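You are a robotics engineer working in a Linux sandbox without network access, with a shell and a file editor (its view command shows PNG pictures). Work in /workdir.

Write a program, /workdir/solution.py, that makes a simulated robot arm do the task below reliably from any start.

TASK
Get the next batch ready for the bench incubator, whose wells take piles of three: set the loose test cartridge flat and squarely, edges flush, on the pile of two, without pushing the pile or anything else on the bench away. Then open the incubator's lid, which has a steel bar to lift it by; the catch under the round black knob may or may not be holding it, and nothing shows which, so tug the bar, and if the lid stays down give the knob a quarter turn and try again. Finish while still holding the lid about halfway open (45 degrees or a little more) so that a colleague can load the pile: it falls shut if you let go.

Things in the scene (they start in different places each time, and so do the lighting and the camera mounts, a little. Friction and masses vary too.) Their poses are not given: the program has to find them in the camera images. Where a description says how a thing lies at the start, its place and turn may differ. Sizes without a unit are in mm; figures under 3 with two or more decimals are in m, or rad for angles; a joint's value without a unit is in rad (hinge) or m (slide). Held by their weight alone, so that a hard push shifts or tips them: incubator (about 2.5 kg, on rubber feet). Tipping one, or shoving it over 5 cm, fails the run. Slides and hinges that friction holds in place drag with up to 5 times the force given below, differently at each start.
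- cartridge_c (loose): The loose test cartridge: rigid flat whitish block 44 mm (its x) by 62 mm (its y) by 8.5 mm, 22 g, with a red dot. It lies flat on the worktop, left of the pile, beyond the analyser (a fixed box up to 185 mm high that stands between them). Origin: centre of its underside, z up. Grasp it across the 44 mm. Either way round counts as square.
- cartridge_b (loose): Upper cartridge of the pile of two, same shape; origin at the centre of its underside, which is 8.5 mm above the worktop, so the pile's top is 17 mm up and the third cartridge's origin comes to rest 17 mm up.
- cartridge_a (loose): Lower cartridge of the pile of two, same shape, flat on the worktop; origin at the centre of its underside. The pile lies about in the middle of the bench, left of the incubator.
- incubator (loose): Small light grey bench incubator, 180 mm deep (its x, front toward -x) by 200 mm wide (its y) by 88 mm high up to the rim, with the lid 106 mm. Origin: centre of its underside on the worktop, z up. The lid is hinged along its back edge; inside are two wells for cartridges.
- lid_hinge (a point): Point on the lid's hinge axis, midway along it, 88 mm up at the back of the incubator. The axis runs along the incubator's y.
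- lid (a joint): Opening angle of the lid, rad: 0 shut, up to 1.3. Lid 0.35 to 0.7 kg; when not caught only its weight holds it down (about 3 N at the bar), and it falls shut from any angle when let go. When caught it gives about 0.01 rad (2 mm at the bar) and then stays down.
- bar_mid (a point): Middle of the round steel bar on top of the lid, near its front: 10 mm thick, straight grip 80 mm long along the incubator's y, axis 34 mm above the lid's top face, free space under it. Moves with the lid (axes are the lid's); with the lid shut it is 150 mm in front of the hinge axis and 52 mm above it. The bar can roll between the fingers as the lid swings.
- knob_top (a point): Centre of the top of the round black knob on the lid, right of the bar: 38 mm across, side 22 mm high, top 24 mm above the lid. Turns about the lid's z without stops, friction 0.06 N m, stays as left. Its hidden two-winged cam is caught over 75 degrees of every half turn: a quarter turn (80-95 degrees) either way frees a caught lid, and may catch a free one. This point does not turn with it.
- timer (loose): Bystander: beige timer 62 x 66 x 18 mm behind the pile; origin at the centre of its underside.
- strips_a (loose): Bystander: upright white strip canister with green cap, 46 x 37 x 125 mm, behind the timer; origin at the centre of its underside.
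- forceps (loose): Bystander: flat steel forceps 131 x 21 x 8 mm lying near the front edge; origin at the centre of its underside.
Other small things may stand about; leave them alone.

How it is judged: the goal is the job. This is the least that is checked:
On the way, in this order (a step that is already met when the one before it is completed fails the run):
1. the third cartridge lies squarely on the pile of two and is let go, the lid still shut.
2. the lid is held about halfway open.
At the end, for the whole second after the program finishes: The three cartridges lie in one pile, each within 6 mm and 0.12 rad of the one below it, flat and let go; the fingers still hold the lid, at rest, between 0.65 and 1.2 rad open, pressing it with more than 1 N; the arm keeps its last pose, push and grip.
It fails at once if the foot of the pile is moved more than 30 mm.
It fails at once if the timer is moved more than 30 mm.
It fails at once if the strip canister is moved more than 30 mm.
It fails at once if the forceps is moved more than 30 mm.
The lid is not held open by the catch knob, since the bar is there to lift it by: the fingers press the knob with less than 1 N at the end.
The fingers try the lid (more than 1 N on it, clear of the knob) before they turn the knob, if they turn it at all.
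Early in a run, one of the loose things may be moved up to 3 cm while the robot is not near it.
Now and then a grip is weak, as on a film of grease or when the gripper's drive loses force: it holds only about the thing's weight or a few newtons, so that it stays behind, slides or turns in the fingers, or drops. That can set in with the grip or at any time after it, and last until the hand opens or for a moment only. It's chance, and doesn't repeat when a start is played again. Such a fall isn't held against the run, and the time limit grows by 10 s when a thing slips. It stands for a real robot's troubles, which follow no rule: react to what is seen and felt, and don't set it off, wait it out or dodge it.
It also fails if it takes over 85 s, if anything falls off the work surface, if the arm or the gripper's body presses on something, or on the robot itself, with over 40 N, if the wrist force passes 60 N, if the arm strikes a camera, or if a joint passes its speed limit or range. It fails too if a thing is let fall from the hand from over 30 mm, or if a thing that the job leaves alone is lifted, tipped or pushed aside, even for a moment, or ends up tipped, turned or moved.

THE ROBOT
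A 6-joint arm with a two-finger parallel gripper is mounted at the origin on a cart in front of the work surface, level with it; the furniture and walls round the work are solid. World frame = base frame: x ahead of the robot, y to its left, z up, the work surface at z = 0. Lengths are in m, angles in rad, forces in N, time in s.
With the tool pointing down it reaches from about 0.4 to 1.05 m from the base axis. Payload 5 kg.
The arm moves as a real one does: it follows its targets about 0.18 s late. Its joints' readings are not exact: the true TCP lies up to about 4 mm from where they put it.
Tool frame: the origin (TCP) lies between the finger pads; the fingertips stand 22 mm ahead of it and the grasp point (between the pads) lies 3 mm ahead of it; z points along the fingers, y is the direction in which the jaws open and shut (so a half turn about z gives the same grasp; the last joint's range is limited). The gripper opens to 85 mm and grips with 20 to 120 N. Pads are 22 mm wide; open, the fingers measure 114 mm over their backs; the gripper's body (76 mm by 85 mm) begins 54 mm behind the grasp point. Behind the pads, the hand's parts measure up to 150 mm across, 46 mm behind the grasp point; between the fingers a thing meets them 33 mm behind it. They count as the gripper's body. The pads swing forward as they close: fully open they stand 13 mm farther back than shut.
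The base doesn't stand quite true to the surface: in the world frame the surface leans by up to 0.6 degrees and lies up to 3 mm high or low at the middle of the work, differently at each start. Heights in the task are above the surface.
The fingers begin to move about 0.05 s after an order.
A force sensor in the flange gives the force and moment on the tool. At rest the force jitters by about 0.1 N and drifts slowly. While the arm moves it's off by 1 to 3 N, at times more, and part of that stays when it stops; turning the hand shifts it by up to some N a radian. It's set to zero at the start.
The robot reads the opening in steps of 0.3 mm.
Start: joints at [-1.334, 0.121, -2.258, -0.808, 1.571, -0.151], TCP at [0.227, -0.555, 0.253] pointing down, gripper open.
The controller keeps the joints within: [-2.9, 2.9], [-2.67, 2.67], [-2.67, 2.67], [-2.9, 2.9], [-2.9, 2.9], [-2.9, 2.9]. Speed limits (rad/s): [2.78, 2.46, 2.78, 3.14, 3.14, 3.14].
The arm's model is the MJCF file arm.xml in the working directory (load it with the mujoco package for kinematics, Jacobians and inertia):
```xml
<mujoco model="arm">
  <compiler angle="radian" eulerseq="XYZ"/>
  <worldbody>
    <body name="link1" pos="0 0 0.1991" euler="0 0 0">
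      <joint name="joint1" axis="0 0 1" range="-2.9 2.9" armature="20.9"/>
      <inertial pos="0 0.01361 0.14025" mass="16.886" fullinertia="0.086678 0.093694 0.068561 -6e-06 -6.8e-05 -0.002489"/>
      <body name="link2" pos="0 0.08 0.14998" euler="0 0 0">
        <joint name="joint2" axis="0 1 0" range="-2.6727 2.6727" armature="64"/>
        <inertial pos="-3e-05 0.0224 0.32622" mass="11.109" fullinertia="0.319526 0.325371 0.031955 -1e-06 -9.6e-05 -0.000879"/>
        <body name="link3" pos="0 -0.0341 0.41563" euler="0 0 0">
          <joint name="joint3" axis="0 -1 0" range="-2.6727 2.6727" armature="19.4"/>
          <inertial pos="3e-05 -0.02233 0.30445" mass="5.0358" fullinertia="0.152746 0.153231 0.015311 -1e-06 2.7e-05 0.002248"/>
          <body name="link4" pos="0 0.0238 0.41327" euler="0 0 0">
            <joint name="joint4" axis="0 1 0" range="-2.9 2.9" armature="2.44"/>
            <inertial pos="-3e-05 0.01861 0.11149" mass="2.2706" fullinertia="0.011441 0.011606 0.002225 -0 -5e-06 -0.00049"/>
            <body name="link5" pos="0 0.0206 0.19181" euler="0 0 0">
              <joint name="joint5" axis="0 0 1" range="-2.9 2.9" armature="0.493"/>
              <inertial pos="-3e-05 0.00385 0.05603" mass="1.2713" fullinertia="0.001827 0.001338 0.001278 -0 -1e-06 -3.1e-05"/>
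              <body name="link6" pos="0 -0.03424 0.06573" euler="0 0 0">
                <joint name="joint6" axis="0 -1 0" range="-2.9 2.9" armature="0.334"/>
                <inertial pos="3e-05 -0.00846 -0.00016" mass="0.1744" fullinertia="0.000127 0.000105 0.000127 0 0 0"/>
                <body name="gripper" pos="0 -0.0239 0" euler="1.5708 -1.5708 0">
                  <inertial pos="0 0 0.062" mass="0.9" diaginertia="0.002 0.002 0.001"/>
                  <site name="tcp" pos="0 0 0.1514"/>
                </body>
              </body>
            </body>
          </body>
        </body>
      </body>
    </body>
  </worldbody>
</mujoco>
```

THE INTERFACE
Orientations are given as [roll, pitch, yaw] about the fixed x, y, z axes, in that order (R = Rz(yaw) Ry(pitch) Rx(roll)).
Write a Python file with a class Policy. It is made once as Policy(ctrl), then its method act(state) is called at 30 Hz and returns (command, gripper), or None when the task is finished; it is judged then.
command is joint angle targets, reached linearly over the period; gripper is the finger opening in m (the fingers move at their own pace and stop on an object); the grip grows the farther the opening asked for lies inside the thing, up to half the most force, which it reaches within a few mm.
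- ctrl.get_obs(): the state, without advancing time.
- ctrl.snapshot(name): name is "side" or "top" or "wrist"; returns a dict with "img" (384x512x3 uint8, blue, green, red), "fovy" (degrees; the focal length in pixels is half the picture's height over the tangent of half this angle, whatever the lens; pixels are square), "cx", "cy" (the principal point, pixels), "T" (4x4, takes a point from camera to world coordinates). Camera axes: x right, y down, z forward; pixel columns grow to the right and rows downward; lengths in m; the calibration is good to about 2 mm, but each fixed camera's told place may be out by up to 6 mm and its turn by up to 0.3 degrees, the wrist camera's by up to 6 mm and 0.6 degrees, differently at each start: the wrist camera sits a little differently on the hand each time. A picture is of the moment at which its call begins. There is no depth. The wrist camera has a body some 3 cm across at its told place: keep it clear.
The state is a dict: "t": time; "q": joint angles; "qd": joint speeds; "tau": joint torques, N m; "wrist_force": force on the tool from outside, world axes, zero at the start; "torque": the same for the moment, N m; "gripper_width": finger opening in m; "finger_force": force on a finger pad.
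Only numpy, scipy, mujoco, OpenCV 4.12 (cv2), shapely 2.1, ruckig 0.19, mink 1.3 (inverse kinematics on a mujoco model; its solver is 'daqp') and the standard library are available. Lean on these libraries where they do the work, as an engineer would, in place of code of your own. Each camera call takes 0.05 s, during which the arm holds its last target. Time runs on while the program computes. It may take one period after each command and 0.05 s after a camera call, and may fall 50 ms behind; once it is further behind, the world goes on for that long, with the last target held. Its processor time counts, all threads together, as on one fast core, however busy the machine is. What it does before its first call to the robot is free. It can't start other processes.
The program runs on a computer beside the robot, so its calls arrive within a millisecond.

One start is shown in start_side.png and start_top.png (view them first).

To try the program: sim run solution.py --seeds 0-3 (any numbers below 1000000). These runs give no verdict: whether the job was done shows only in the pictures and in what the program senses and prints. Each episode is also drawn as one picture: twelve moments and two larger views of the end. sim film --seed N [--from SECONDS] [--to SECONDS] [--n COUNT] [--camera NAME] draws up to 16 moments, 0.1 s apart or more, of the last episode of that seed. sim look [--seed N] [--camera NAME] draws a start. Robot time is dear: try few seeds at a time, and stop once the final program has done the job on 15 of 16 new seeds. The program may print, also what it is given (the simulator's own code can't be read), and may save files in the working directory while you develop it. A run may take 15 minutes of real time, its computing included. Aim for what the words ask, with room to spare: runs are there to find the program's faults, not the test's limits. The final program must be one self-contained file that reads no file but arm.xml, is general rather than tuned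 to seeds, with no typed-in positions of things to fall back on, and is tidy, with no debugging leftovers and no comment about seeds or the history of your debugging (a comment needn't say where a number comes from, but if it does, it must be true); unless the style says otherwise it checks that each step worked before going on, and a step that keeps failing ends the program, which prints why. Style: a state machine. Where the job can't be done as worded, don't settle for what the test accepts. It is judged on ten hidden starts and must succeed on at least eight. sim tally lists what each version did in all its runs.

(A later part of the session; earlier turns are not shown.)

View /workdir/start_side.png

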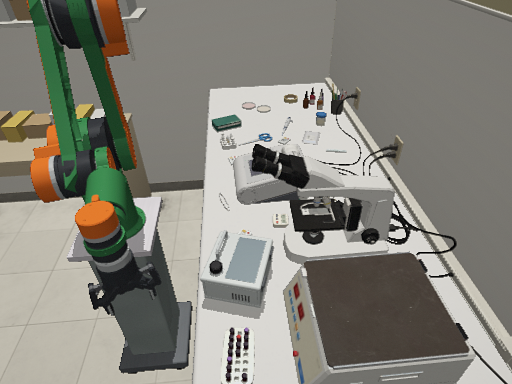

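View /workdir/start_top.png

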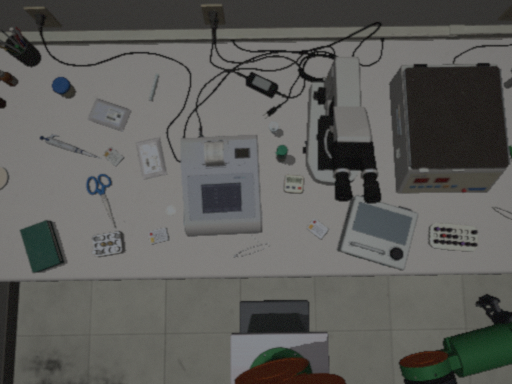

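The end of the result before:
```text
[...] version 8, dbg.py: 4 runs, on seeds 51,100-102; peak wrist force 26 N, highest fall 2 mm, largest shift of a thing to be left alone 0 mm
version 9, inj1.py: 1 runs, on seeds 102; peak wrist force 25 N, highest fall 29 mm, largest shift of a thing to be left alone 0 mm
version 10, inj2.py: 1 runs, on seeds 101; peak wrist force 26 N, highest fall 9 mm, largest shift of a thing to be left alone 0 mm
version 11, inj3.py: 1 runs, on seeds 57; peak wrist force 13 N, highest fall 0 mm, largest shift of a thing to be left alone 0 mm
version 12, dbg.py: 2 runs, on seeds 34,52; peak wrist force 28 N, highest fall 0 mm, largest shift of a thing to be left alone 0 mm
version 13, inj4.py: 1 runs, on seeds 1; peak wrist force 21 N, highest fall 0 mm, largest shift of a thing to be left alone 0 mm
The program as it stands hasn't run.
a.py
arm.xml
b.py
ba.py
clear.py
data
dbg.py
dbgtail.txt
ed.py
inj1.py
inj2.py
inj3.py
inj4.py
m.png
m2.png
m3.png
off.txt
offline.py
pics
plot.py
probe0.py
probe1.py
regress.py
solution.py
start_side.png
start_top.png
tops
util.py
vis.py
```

```bash
cd /workdir && sed -n 316,660p solution.py
```

```bash
cd /workdir && sed -n 660,970p solution.py; for n in Counter deque product CubicSpline map_coordinates approx_fprime csr_matrix dijkstra KDTree cdist Slerp Polygon 'box(' 'mink\.'; do echo $n $(grep -c "$n" solution.py); done
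```

```text
            edges = (origin - directions * origin[2] / directions[:, 2:])[:, :2]
            return ((edges - points[good]) * normals[good]).sum(axis=1) / MM

        fit = least_squares(misses, np.zeros(4), loss="cauchy", f_scale=reach / MM / 6, max_nfev=30)
        lid = placed(fit.x)
    return lid if (np.abs(fit.fun) < 1).sum() > 0.4 * len(points) else None


def see_lid(view, guess):
    """Exact pose of the lid in a wrist picture, searched for some centimetres round the guess."""
    steps = np.arange(-40, 41, 5) * MM
    turns = np.array([guess @ pose(yaw=yaw) for yaw in np.radians(np.arange(-12, 13, 3))])
    rough = best_lid(view, np.vstack([shifted(turns, (x, y, 0)) for x in steps for y in steps]))
    return None if rough is None else fit_lid(view, rough)


def find_dark_shape(view, height, rectangles):
    """Pose of a dark shape that stands square to the bench, given as rectangles (x, y, half x, half y); or None."""
    step, rim = 2 * MM, 12 * MM
    x, y = np.meshgrid(np.arange(0.35, 1.0, step), np.arange(-0.6, 0.6, step), indexing="ij")
    plan = view.sample(np.log(view.grey + 10), np.dstack([x, y, np.full(x.shape, height)]))
    rectangles = np.array(rectangles)
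    low = (rectangles[:, :2] - rectangles[:, 2:]).min(axis=0) - rim
    high = (rectangles[:, :2] + rectangles[:, 2:]).max(axis=0) + rim
    grid = np.dstack(np.meshgrid(*map(np.arange, low, high, (step, step)), indexing="ij"))
    template = np.all([(np.abs(grid - r[:2]) > r[2:]).any(axis=2) for r in rectangles], axis=0)
    scores = cv2.matchTemplate(plan, template.astype(np.float32), cv2.TM_CCOEFF_NORMED)
    best = np.unravel_index(scores.argmax(), scores.shape)
    return pose([x[best] - low[0], y[best] - low[1], 0]) if scores[best] > 0.6 else None


def find_canister(view, pile):
    """Foot of the strip canister, from its green cap behind the pile; or None."""
    blue, green, red = np.moveaxis(view.image, 2, 0)
    caps, _ = view.blobs((green > 1.2 * red + 4) & (green > blue), CANISTER_HEIGHT, 400e-6, 2500e-6)
    feet = [pose([x, y, 0]) for x, y, _ in caps if x > pile[0, 3]]
    return min((foot for foot in feet if gap(foot, pile) < 0.5), key=lambda foot: gap(foot, pile), default=None)


# ---------------------------------------------------------- arm and hand

HAND_DOWN = pose(yaw=-np.pi / 2) @ pose(roll=np.pi)     # jaws along x, camera on the -y side


def fingertip(opening):
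    """How far the fingertips stand ahead of the TCP; the pads swing on 57.5 mm links."""
    return np.sqrt((57.5 * MM) ** 2 - (opening / 2 - 5.7 * MM) ** 2) - 35.2 * MM


def blend(start, end, shares):
    """Poses at the given shares of the straight way from start to end."""
    poses = np.tile(np.eye(4), (len(shares), 1, 1))
    poses[:, :3, :3] = Slerp([0, 1], Rotation.from_matrix([start[:3, :3], end[:3, :3]]))(shares).as_matrix()
    poses[:, :3, 3] = start[:3, 3] + np.outer(shares, end[:3, 3] - start[:3, 3])
    return poses


def angle_between(A, B):
    """Angle between the z axes of two poses."""
    return np.arccos(np.clip(A[:3, 2] @ B[:3, 2], -1, 1))


class Arm:
    """Kinematics of the arm."""
    JOINT_SPEEDS = 0.45 * np.array([2.78, 2.46, 2.78, 3.14, 3.14, 3.14])
    ELBOW_FOLD = 2.662
    LEANS = np.radians(np.arange(0, 19, 2))

    def __init__(self):
        model = mujoco.MjModel.from_xml_path("arm.xml")
        self.configuration = mink.Configuration(model)
        self.task = mink.FrameTask("tcp", "site", position_cost=1.0, orientation_cost=0.3)
        self.limits = [mink.ConfigurationLimit(model)]
        link = {n: model.body(f"link{n}").pos for n in range(1, 7)}
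        self.shoulder_height = link[1][2] + link[2][2]
        self.side_offset = sum(link[n][1] for n in range(2, 6))
        self.wrist_length = link[5][2] + link[6][2]
        self.tool_length = model.site("tcp").pos[2] - model.body("gripper").pos[1] - link[6][1]
        self.folded_span = abs(link[3][2] + link[4][2] * np.exp(1j * self.ELBOW_FOLD))

    def tool(self, q):
        self.configuration.update(q)
        return self.configuration.get_transform_frame_to_world("tcp", "site").as_matrix()

    def joints(self, tool, seed):
        self.configuration.update(seed)
        self.task.set_target(mink.SE3.from_matrix(tool))
        for _ in range(12):
            step = mink.solve_ik(self.configuration, [self.task], 1.0, "daqp", damping=1e-8, limits=self.limits)
            self.configuration.integrate_inplace(step, 1.0)
            if np.abs(step).max() < 2e-3:
                break
        return self.configuration.q

    def spare_fold(self, tools):
        """How much nearer to the shoulder joint 4 could come before the elbow is fully folded."""
        axes = tools[:, :3, 2]
        wrists = tools[:, :3, 3] - self.tool_length * axes
        radii = np.maximum(np.hypot(wrists[:, 0], wrists[:, 1]), self.side_offset)
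        turns = np.arctan2(wrists[:, 1], wrists[:, 0]) - np.arcsin(self.side_offset / radii)
        sides = np.c_[-np.sin(turns), np.cos(turns), np.zeros(len(turns))]
        links = np.cross(axes, sides)
        joint4 = wrists - self.wrist_length * links / np.linalg.norm(links, axis=1, keepdims=True)
        return np.linalg.norm(joint4 - self.side_offset * sides - self.shoulder_height * UP, axis=1) - self.folded_span

    def within_reach(self, tools):
        """Lean the hand outward about its fingertips where a pose is too near the base.

        Returns the poses and their leans; the lean is infinite where none is enough.
        """
        tools = np.array(tools)
        leans = np.zeros(len(tools))
        near = np.flatnonzero(self.spare_fold(tools) < 0)
        if len(near):
            tips = tools[near, :3, 3] + 19 * MM * tools[near, :3, 2]
            axes = np.cross(UP, tips)
            axes /= np.linalg.norm(axes, axis=1, keepdims=True)

            def leaned(angles):
                result = tools[near]
                result[:, :3, :3] = Rotation.from_rotvec(axes * angles).as_matrix() @ result[:, :3, :3]
                result[:, :3, 3] = tips - 19 * MM * result[:, :3, 2]
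                return result

            spare = np.array([self.spare_fold(leaned(lean)) for lean in self.LEANS]).T
            needed = np.array([np.interp(0, np.maximum.accumulate(row), self.LEANS) for row in spare])
            tools[near] = leaned(needed[:, None])
            leans[near] = np.where(spare.max(axis=1) < 0, np.inf, needed)
        return tools, leans


class Scene:
    """Coarse model of the hand among some of the things on the bench; it measures clearances."""

    def __init__(self, things, opening, held=None):
        obstacles = "".join(self.frame(T, SHAPES[name]) for name, T in things.items())
        load = "" if held is None else self.frame(held, "".join(
            f'<geom type="capsule" fromto="{x} -.028 -.004 {x} .028 -.004" size=".0045"/>' for x in (-0.018, 0, 0.018)))
        self.model = mujoco.MjModel.from_xml_string(f"""
            <mujoco>
              <default><geom margin="{ROUTE_ROOM}"/></default>
              <worldbody>
                {obstacles}
                <body>
                  <freejoint/>
                  <geom type="cylinder" fromto="0 0 -.051 0 0 -.273" size=".041"/>
                  <geom type="sphere" pos=".082 -.016 -.12" size=".021"/>
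                  {self.fingers(opening)}{load}
                </body>
              </worldbody>
            </mujoco>""")
        self.data = mujoco.MjData(self.model)

    @staticmethod
    def frame(T, geoms):
        quaternion = Rotation.from_matrix(T[:3, :3]).as_quat(scalar_first=True)
        return '<frame pos="{} {} {}" quat="{} {} {} {}">{}</frame>'.format(*T[:3, 3], *quaternion, geoms)

    @staticmethod
    def fingers(opening):
        """Each finger as pairs of capsules: pad, its carrier, outer link and inner link."""
        y, z = opening / 2 / MM, fingertip(opening) / MM
        tip, back, knuckle = (y + 4, z - 4), (y + 8, z - 25), (y + 25.5, z - 51)
        crank = 56 + 0.16 * y, -66 - 0.56 * y
        links = [(tip, back, 7, 4), (back, knuckle, 7, 6.5), (knuckle, crank, 7, 6.5),
                 ((13, -80), (y + 7.5, z - 44.5), 14, 5.5)]
        return "".join('<geom type="capsule" fromto="{} {} {} {} {} {}" size="{}"/>'.format(
            *MM * np.array([edge * x, side * a[0], a[1], edge * x, side * b[0], b[1], radius]))
            for (a, b, x, radius), side, edge in product(links, (1, -1), (1, -1)))

    def clearances(self, tools):
        tools = np.asarray(tools)
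        states = np.c_[tools[:, :3, 3], Rotation.from_matrix(tools[:, :3, :3]).as_quat(scalar_first=True)]
        result = np.full(len(tools), ROUTE_ROOM)
        for i, state in enumerate(states):
            self.data.qpos[:] = state
            mujoco.mj_kinematics(self.model, self.data)
            mujoco.mj_collision(self.model, self.data)
            if self.data.ncon:
                result[i] = min(self.data.contact.dist.min(), ROUTE_ROOM)
        return result

    def blocks(self, eye, points):
        """Whether a thing stands between the eye and any of the points."""
        mujoco.mj_kinematics(self.model, self.data)
        hand, hit = 1, np.zeros(1, np.int32)
        return any(0 <= mujoco.mj_ray(self.model, self.data, eye, point - eye, None, 1, hand, hit) < 0.9
                   for point in points)


# ---------------------------------------------------------------- planning

def facing_hand(face):
    """A cartridge's pose, turned half a turn if need be so that its -y end is the one to the robot's right."""
    bearing = np.arctan2(face[1, 3], face[0, 3])
    return face if abs(wrap(yaw_of(face) - bearing - np.radians(20))) < np.pi / 2 else face @ pose(yaw=np.pi)


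def cartridge_grasp(along, lean):
    """Tool pose in the frame of the top face, shifted along the cartridge and leaning about the jaw axis."""
    depth = CART_HEIGHT - TIP_GAP - PAD_HALF_WIDTH * abs(np.sin(lean))
    return pose([0, along, -depth], roll=-lean) @ HAND_DOWN @ pose([0, 0, -fingertip(CART_WIDTH)])


def swung(lid, angle):
    return lid @ pose(HINGE, pitch=angle) @ pose(-HINGE)


class Planner:
    """Chooses postures and routes that keep clear of the things found so far."""

    def __init__(self, arm):
        self.arm = arm
        self.things = {}

    def scene(self, opening, held=None, without=(), lid_angle=0.0):
        things = dict(self.things, housing=self.things["lid"])
        things.update(dict.fromkeys(("lid", "bar", "knob"), swung(things["lid"], lid_angle)))
        return Scene({name: T for name, T in things.items() if name not in without}, opening, held)

    def rate(self, scene, tools, room=ROOM):
        """For each pose the clearance, counted up to room, and the lean that it takes to reach it."""
        tools, leans = self.arm.within_reach(tools)
        return np.where(np.isinf(leans), -1, np.minimum(scene.clearances(tools), room)), np.minimum(leans, 1)

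    def approach(self, scene, tool):
        """Least clearance on the way straight down to a pose, and the leans at its end and start."""
        room, leans = self.rate(scene, [shifted(tool, height * UP) for height in (0, HOVER / 2, HOVER)])
        return room.min(), leans[0], leans[-1]

    def placement(self, scene, held):
        """Score and tool pose for setting the held cartridge on the pile, level if there is room for that."""
        pile = facing_hand(self.things["pile"])
        options = []
        for tilt in np.radians([0, -7, -14]):
            tool = pile @ pose(pitch=tilt) @ pose([0, 0, CART_HEIGHT]) @ np.linalg.inv(held)
            room, lean, hover_lean = self.approach(scene, tool)
            options.append((room - 45 * MM * (lean - tilt) - 5 * MM * hover_lean, tool))
            if room >= ROOM:
                break
        return max(options, key=lambda option: option[0])

    def grasp(self, face, on_pile, preferred):
        """Tool pose for picking the cartridge up, such that there is also room to put it on the pile."""
        here = self.scene(CART_OPENING, without=("pile",) if on_pile else ())
        there = self.scene(RELEASE_OPENING, without=("pile",))
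        options = sorted((0.12 * abs(along - preferred) + 7 * MM * abs(lean), along, lean) for along, lean
                         in product(np.arange(-21, 22, 7) * MM, np.radians([-20, -10, 0, 10, 20])))
        best, best_score = None, -np.inf
        for cost, along, lean in options:
            if ROOM - cost <= best_score:
                break
            grasp = cartridge_grasp(along, lean)
            room, reach_lean, _ = self.approach(here, face @ grasp)
            score = min(room - 30 * MM * reach_lean, self.placement(there, np.linalg.inv(grasp))[0]) - cost
            if score > best_score:
                best, best_score = face @ grasp, score
        return best

    def pile_viewpoint(self, held, camera, spare):
        """Tool pose from which the camera sees the pile past the held cartridge, with a margin to spare."""
        scene = self.scene(CART_WIDTH, held)
        pile = facing_hand(self.things["pile"])
        offsets = np.array(list(product(np.arange(-0.08, 0.05, 0.04), np.arange(0, 0.17, 0.02),
                                        np.arange(0.05, 0.21, 0.03))))
        tools, _ = self.arm.within_reach([pile @ pose(offset) @ np.linalg.inv(held) for offset in offsets])

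        corners = np.array([(1, 1), (1, -1), (-1, -1), (-1, 1)]) * (CART_WIDTH / 2, CART_LENGTH / 2)
        padded = corners + spare * np.sign(corners)

        def outline(face_in_tool, points):
            p = apply(np.linalg.inv(camera) @ face_in_tool, points)
            return Polygon(p[:, :2] / p[:, 2:]).convex_hull

        free = box(-0.82, -0.6, 0.82, 0.12).difference(outline(held, corners))     # the picture above the fingers
        in_sight = np.array([free.contains(outline(np.linalg.inv(tool) @ pile, padded))
                             and not scene.blocks((tool @ camera)[:3, 3], apply(pile, corners)) for tool in tools])
        room, leans = self.rate(scene, tools, 25 * MM)
        return tools[np.argmax(room + in_sight - 0.1 * np.linalg.norm(offsets, axis=1) - 10 * MM * leans)]

    def viewpoint(self, wanted, opening, offsets):
        """The pose near the wanted one that has room round it."""
        offsets = np.array(offsets)
        tools = [shifted(wanted, offset) for offset in offsets]
        room, leans = self.rate(self.scene(opening), tools, 25 * MM)
        return tools[np.argmax(room - 0.1 * np.linalg.norm(offsets, axis=1) - 20 * MM * leans)]

    def lid_opening(self):
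        """The tool pose as a function of the lid's angle.

        The hand can't turn with the lid, or the microscope would be in its way: after the tug it lets the bar
        roll between the pads, and leans sideways and toward the robot as far as is needed.
        """
        def path(along, side, first, last):
            def tool(angle):
                pitch = np.interp(angle, [0, TUG_ANGLE, OPEN_ANGLE], [-first, TUG_ANGLE - first, -last])
                grip = apply(swung(np.eye(4), angle), BAR + [0, along, 0])
                return self.things["lid"] @ pose(grip, pitch=pitch) @ pose(roll=side) @ HAND_DOWN
            return tool

        angles = OPEN_ANGLE * np.array([1, 0, 0.8, 0.6, 0.3])
        scenes = [self.scene(BAR_THICKNESS if angle else BAR_OPENING, without=("bar",), lid_angle=angle)
                  for angle in angles]
        options = sorted((0.08 * abs(along) + MM * (5 * abs(side) + 4 * abs(first) + 4 * abs(last)),
                          along, side, first, last) for along, side, first, last
                         in product((-15 * MM, 0, 15 * MM), np.radians([-15, 0, 10, 20, 30, 40]),
                                    np.radians([-14, -7, 0, 7]), np.radians([0, 5, 10, 15])))
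        best, best_score = None, -np.inf
        for cost, *posture in options:
            tool, score = path(*posture), ROOM - cost
            for angle, scene in zip(angles, scenes):
                if score <= best_score:
                    break
                tools = tool(angle)[None]
                score = min(score, scene.clearances(tools)[0] - cost, 4 * self.arm.spare_fold(tools)[0] - cost)
            if score > best_score:
                best, best_score = tool, score
        return best if best_score > -10 * MM else None

    def knob_turn(self, share):
        """The tool pose when a share of the quarter turn is done.

        The jaws start and end 45 degrees to either side of the bar's nearer post.
        """
        knob = self.things["lid"] @ pose(KNOB, yaw=np.radians(-32 + 90 * share))
        return knob @ HAND_DOWN @ pose([0, 0, 14 * MM - fingertip(2 * KNOB_RADIUS)])

    def route(self, scene, start, goal, keep_low):
        """Poses along the cheapest way through a grid of positions, and the clearance at each."""
        step = 20 * MM
        a, b = start[:3, 3], goal[:3, 3]
        low, high = np.minimum(a, b) - [0.04, 0.04, 0.01], np.maximum(a, b) + [0.02, 0.04, 0.05]
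        low[0], high[0], high[2] = min(low[0] + 0.03, 0.39), max(high[0], 0.48), max(high[2], 0.22)
        axes = [centre + step * np.arange(np.ceil((lo - centre) / step), (hi - centre) / step)
                for centre, lo, hi in zip(b, low, high)]
        nodes = np.vstack([a, b, np.stack(np.meshgrid(*axes), axis=-1).reshape(-1, 3)])

        def posed(points):
            from_start, to_goal = (np.linalg.norm(points - end, axis=1) for end in (a, b))
            tools = blend(start, goal, from_start / (from_start + to_goal + 1e-9))
            tools[:, :3, 3] = points
            return tools

        room, leans = self.rate(scene, posed(nodes), ROUTE_ROOM)
        costs = 1 + 2 * leans + np.where(room > 0, 2 * (ROUTE_ROOM / (room + 2 * MM)) ** 2 - 1.8, 2000 - 1e5 * room)
```

```text
        costs = 1 + 2 * leans + np.where(room > 0, 2 * (ROUTE_ROOM / (room + 2 * MM)) ** 2 - 1.8, 2000 - 1e5 * room)
        if keep_low:
            costs += 40 * (nodes[:, 2] - low[2])
        i, j = KDTree(nodes).query_pairs(1.75 * step, output_type="ndarray").T
        lengths = np.linalg.norm(nodes[i] - nodes[j], axis=1) + 1e-6
        graph = csr_matrix((lengths * (costs[i] + costs[j]), (i, j)), shape=(len(nodes),) * 2)
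        _, toward_goal = dijkstra(graph, directed=False, indices=1, return_predecessors=True)
        way = [0]
        while way[-1] != 1:
            way.append(toward_goal[way[-1]])
        points = nodes[way]
        for _ in range(2):
            points[1:-1] = (points[:-2] + 2 * points[1:-1] + points[2:]) / 4
        tools = posed(points)
        tools = np.vstack([[start], *(blend(*pair, [0.5, 1]) for pair in zip(tools, tools[1:]))])
        return tools, self.rate(scene, tools, ROUTE_ROOM)[0]


# ------------------------------------------------------------------ motion

class Setback(Exception):
    """A step went wrong; the state machine goes on from the given state."""

    def __init__(self, reason, state=None):
        super().__init__(reason)
        self.state = state


class Robot:
    """The robot's movements and senses. Movements are generators that yield once per control period."""
    # The arm rings with a period of about 0.63 s. Averaging the targets over one period, with weights that fade as
    # the ringing does, keeps it from overshooting.
    SMOOTHING = np.convolve(0.25 ** (np.arange(19) / 19), np.hanning(7)[1:-1])

    def __init__(self, ctrl, arm):
        self.ctrl, self.arm = ctrl, arm
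        self.state = None
        self.q = None
        self.opening = CART_OPENING
        self.forces = deque(maxlen=4)
        self.force_offset = np.zeros(3)     # what the force sensor reads while nothing is touched
        self.camera_error = np.eye(4)       # from the wrist camera's told pose to its true one, in the tool frame
        self.check_grip = None              # while something is held: raises a Setback if it is lost

    def sense(self, state):
        self.state = state
        self.forces.append(np.array(state["wrist_force"]))
        if self.q is None:
            self.q = np.array(state["q"])

    @property
    def tool(self):
        return self.arm.tool(self.state["q"])

    @property
    def target(self):
        return self.arm.tool(self.q)

    @property
    def width(self):
        return self.state["gripper_width"]

    def force(self, samples=2):
        return np.mean(list(self.forces)[-samples:], axis=0) - self.force_offset

    def zero_force(self):
        self.force_offset += self.force(4)

    def look(self):
        """A wrist picture and the tool's pose when it was taken."""
        tool = self.arm.tool(self.ctrl.get_obs()["q"])
        return View(self.ctrl.snapshot("wrist"), tool @ self.camera_error @ np.linalg.inv(tool)), tool

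    def tick(self):
        yield
        if self.check_grip:
            self.check_grip()

    def wait(self, seconds):
        for _ in range(round(seconds / PERIOD)):
            yield from self.tick()

    def settle(self, tolerance=0.002):
        for _ in range(25):
            if np.abs(self.state["q"] - self.q).max() < tolerance:
                break
            yield from self.tick()

    def move_fingers(self, opening):
        self.opening = opening
        yield from self.wait(0.13 + abs(opening - self.width) / 0.14)

    def centre_on(self, size):
        """Close slowly until one finger touches a standing thing, and centre the hand on it; returns the shift."""
        jaws = self.target[:3, 1]
        yield from self.move_fingers(size + 8 * MM)
        self.zero_force()
        for self.opening in np.arange(size + 8 * MM, size, -11 * MM * PERIOD):
            yield from self.tick()
            push = self.force(1) @ jaws
            if abs(push) > TOUCH_FORCE / 2:
                shift = np.sign(push) * jaws * max(self.width - size + 0.3 * MM, 0) / 2
                self.opening = self.width + 1 * MM
                start = self.target
                for share in eased(0, 1, 0.4):
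                    yield from self.aim(shifted(start, share * shift))
                return shift
        return np.zeros(3)

    def grip(self, size, squeeze):
        """Close the fingers, slowly at the end, and say whether they hold something of that size firmly."""
        if self.opening > size + 6 * MM:
            yield from self.move_fingers(size + 5 * MM)
        start, swing = self.target, fingertip(size - squeeze) - fingertip(size)
        for self.opening in [*np.arange(self.opening, size - squeeze, -18 * MM * PERIOD), size - squeeze]:
            # Drawing back by the pads' swing keeps them from pressing the thing down as they squeeze.
            share = np.clip((size + 4 * MM - self.opening) / (3 * MM), 0, 1)
            yield from self.aim(start @ pose([0, 0, -share * swing]))
        yield from self.wait(0.2)
        return abs(self.width - size) < 3.5 * MM and self.state["finger_force"] > 5

    def hand_is_empty(self):
        return self.state["finger_force"] < 0.3 and self.width < self.opening + 0.6 * MM

    def release(self, opening):
        self.check_grip = None
        yield from self.move_fingers(opening)

    def follow(self, tools, speeds):
        """Move smoothly through poses, the first of which is the present target; back off from a bump."""
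        tools, _ = self.arm.within_reach(tools)
        joints = [self.q]
        for tool in tools[1:]:
            joints.append(self.arm.joints(tool, joints[-1]))
        durations = np.maximum((np.abs(np.diff(joints, axis=0)) / self.arm.JOINT_SPEEDS).max(axis=1),
                               np.linalg.norm(np.diff(tools[:, :3, 3], axis=0), axis=1) / speeds)
        times = np.r_[0, np.cumsum(durations + 1e-6)]
        lead = (len(self.SMOOTHING) - 1) * PERIOD
        ticks = np.arange(PERIOD - lead, times[-1] + lead + PERIOD, PERIOD)
        samples = np.transpose([np.convolve(np.interp(ticks, times, column), self.SMOOTHING, "valid")
                                for column in np.transpose(joints)]) / self.SMOOTHING.sum()
        least = np.inf
        for i, self.q in enumerate(samples):
            yield from self.tick()
            force = np.linalg.norm(self.force())
            least = min(least, force)
            if force < BUMP_FORCE / 2:
                self.force_offset += 0.05 * self.force()
            if force > least + BUMP_FORCE:
                for self.q in samples[max(i - 25, 0):max(i - 7, 1)][::-1]:
                    yield from self.tick()
                yield from self.settle()
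                raise Setback("the hand bumped into something")
        yield from self.settle()

    def move(self, goal, speed=0.12):
        """Move in a straight line."""
        yield from self.follow(blend(self.target, goal, np.linspace(0, 1, 8)), speed)

    def aim(self, tool):
        self.q = self.arm.joints(self.arm.within_reach([tool])[0][0], self.q)
        yield from self.tick()

    def feel_down(self, goal, above, below):
        """Lower the hand from above to below a pose until it touches; the height over the pose then, or None."""
        yield from self.move(shifted(goal, above * UP), 0.06)
        self.zero_force()
        for height in np.arange(above, -below, -4.5 * MM * PERIOD):
            yield from self.aim(shifted(goal, height * UP))
            if self.force(1)[2] > TOUCH_FORCE:
                height += (self.tool - self.target)[2, 3]
                yield from self.aim(shifted(goal, (height + 0.3 * MM) * UP))
                return height
        return None

    def guide(self, path, values, yielding, stop=None):
        """Follow path(value) while holding a jointed thing, giving way to forces that its joint can't follow.

        yielding(value) projects a force onto the directions in which to give way.
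        Returns True if stop(value, force) ended the movement.
        """
        give = self.target[:3, 3] - self.arm.within_reach([path(values[0])])[0][0][:3, 3]
        for value in values:
            force = self.force()
            if stop and stop(value, force):
                return True
            if np.linalg.norm(force) > 2.5 * BUMP_FORCE:
                raise Setback("the force on the hand grew too large")
            push = yielding(value) @ force
            give += 0.08 * MM * PERIOD * push * max(0, 1 - 2.5 / (np.linalg.norm(push) + 1e-9))
            yield from self.aim(shifted(path(value), give))
        return False


def eased(start, end, seconds):
    """Values from start to end, one per period, setting off and stopping gently."""
    return start + (end - start) * (1 - np.cos(np.linspace(0, np.pi, max(2, round(seconds / PERIOD))))) / 2


# ----------------------------------------------------------- state machine

class Policy:
    """Each state is a generator that does one step, checks it, and returns the next state."""

    def __init__(self, ctrl):
        self.ctrl = ctrl
        self.arm = Arm()
        self.robot = Robot(ctrl, self.arm)
        self.planner = Planner(self.arm)
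        self.things = self.planner.things
        self.failures = Counter()
        self.knob_turns = 0
        self.machine = self.run()
        self.calibrated = False
        self.top_error = np.zeros(3)    # what must be added to positions from the top camera
        self.cartridge = None       # last known pose of the loose cartridge
        self.held = None            # its pose in the tool frame while it is held, -y end toward the camera
        self.label_turn = None      # from that frame to the frame of its label
        self.camera = None          # the wrist camera's pose in the tool frame
        self.pick_pose = None
        self.bar_path = None
        self.lid_angle = 0.0

    def act(self, state):
        self.robot.sense(state)
        try:
            next(self.machine)
        except StopIteration:
            return None
        return self.robot.q, self.robot.opening

    def run(self):
        state = self.survey
        while state:
            try:
                state = yield from state()
            except Setback as setback:
                self.report(f"{state.__name__}: {setback}")
                self.failures[state] += 1
                if self.failures[state] == MAX_TRIES:
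                    self.report(f"giving up, because {state.__name__} keeps failing")
                    return
                state = setback.state or self.after_setback(state)

    def after_setback(self, state):
        """Where to go on after a setback that names no state."""
        if state in (self.tug, self.turn_knob, self.lift_lid, self.hold_lid):
            return self.let_go_of_lid
        if state in (self.pick, self.place, self.check_pile):
            return self.search if self.held is None else self.carry
        return state

    def report(self, text):
        print(f"{self.robot.state['t']:.1f} s: {text}")

    def travel(self, goal, opening=None):
        """Go to a pose by a route that keeps clear of things; low and slow while carrying."""
        robot, carrying = self.robot, self.held is not None
        if opening is not None:
            robot.opening = opening
        scene = self.planner.scene(max(robot.opening, robot.width), self.held)
        tools, room = self.planner.route(scene, robot.target, goal, carrying)
        speeds = np.clip(0.05 + 8 * np.minimum(room[:-1], room[1:]), 0.05, 0.2 if carrying else 0.35)
        yield from robot.follow(tools, speeds)

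    def align_layout(self, seen, expected):
        """Correct the top camera's error by a thing that both cameras saw, unless that has been moved since."""
        change = (seen - expected)[:3, 3] * [1, 1, 0]
        if np.linalg.norm(self.top_error + change) < 15 * MM:
            self.top_error += change
            for name, T in self.things.items():
                self.things[name] = shifted(T, change)

    def refresh_layout(self):
        """Catch up with things that have been moved, provided the arm is not in the top camera's way."""
        if gap(self.robot.tool, self.things["pile"]) < 0.25:
            return
        view = View(self.ctrl.snapshot("top"), pose(self.top_error))
        found = [("lid", find_lid(view)), ("canister", find_canister(view, self.things["pile"])),
                 *(("pile", face) for face in find_cartridges(view, 2 * CART_HEIGHT))]
        for name, T in found:
            if T is not None and name in self.things and 5 * MM < gap(T, self.things[name]) < 60 * MM:
                self.things[name] = T

    # The cartridge.

    def survey(self):
        """Find everything roughly with the top camera."""
        yield
        view = View(self.ctrl.snapshot("top"))
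        lid, analyser = find_lid(view), find_dark_shape(view, *ANALYSER_SCREEN)
        if lid is None or analyser is None:
            raise Setback("the incubator or the analyser is not in the top picture")
        piles = [face for face in find_cartridges(view, 2 * CART_HEIGHT)
                 if lid[1, 3] < face[1, 3] < analyser[1, 3] and gap(face, lid) < 0.45]
        loose = [face for face in find_cartridges(view, CART_HEIGHT)
                 if face[1, 3] > analyser[1, 3] and gap(face, analyser) < 0.45]
        if not piles or not loose:
            raise Setback("the pile or the loose cartridge is not in the top picture")
        pile = min(piles, key=lambda face: gap(face, lid))
        self.cartridge = min(loose, key=lambda face: gap(face, analyser))
        found = {"lid": lid, "analyser": analyser, "pile": pile, "canister": find_canister(view, pile),
                 "microscope": find_dark_shape(view, *MICROSCOPE_EYEPIECES)}
        self.things.update({name: T for name, T in found.items() if T is not None})
        return self.calibrate

    def look_at_cartridge(self):
        view, tool = self.robot.look()
        faces = [face for face in see_cartridges(view, self.cartridge[2, 3]) if gap(face, self.cartridge) < 0.06]
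        if not faces:
            raise Setback("the loose cartridge is not where it was seen", self.search)
Counter 2
deque 2
product 7
CubicSpline 2
map_coordinates 2
approx_fprime 2
csr_matrix 2
dijkstra 2
KDTree 2
cdist 2
Slerp 2
Polygon 2
box( 1
mink\. 5
```

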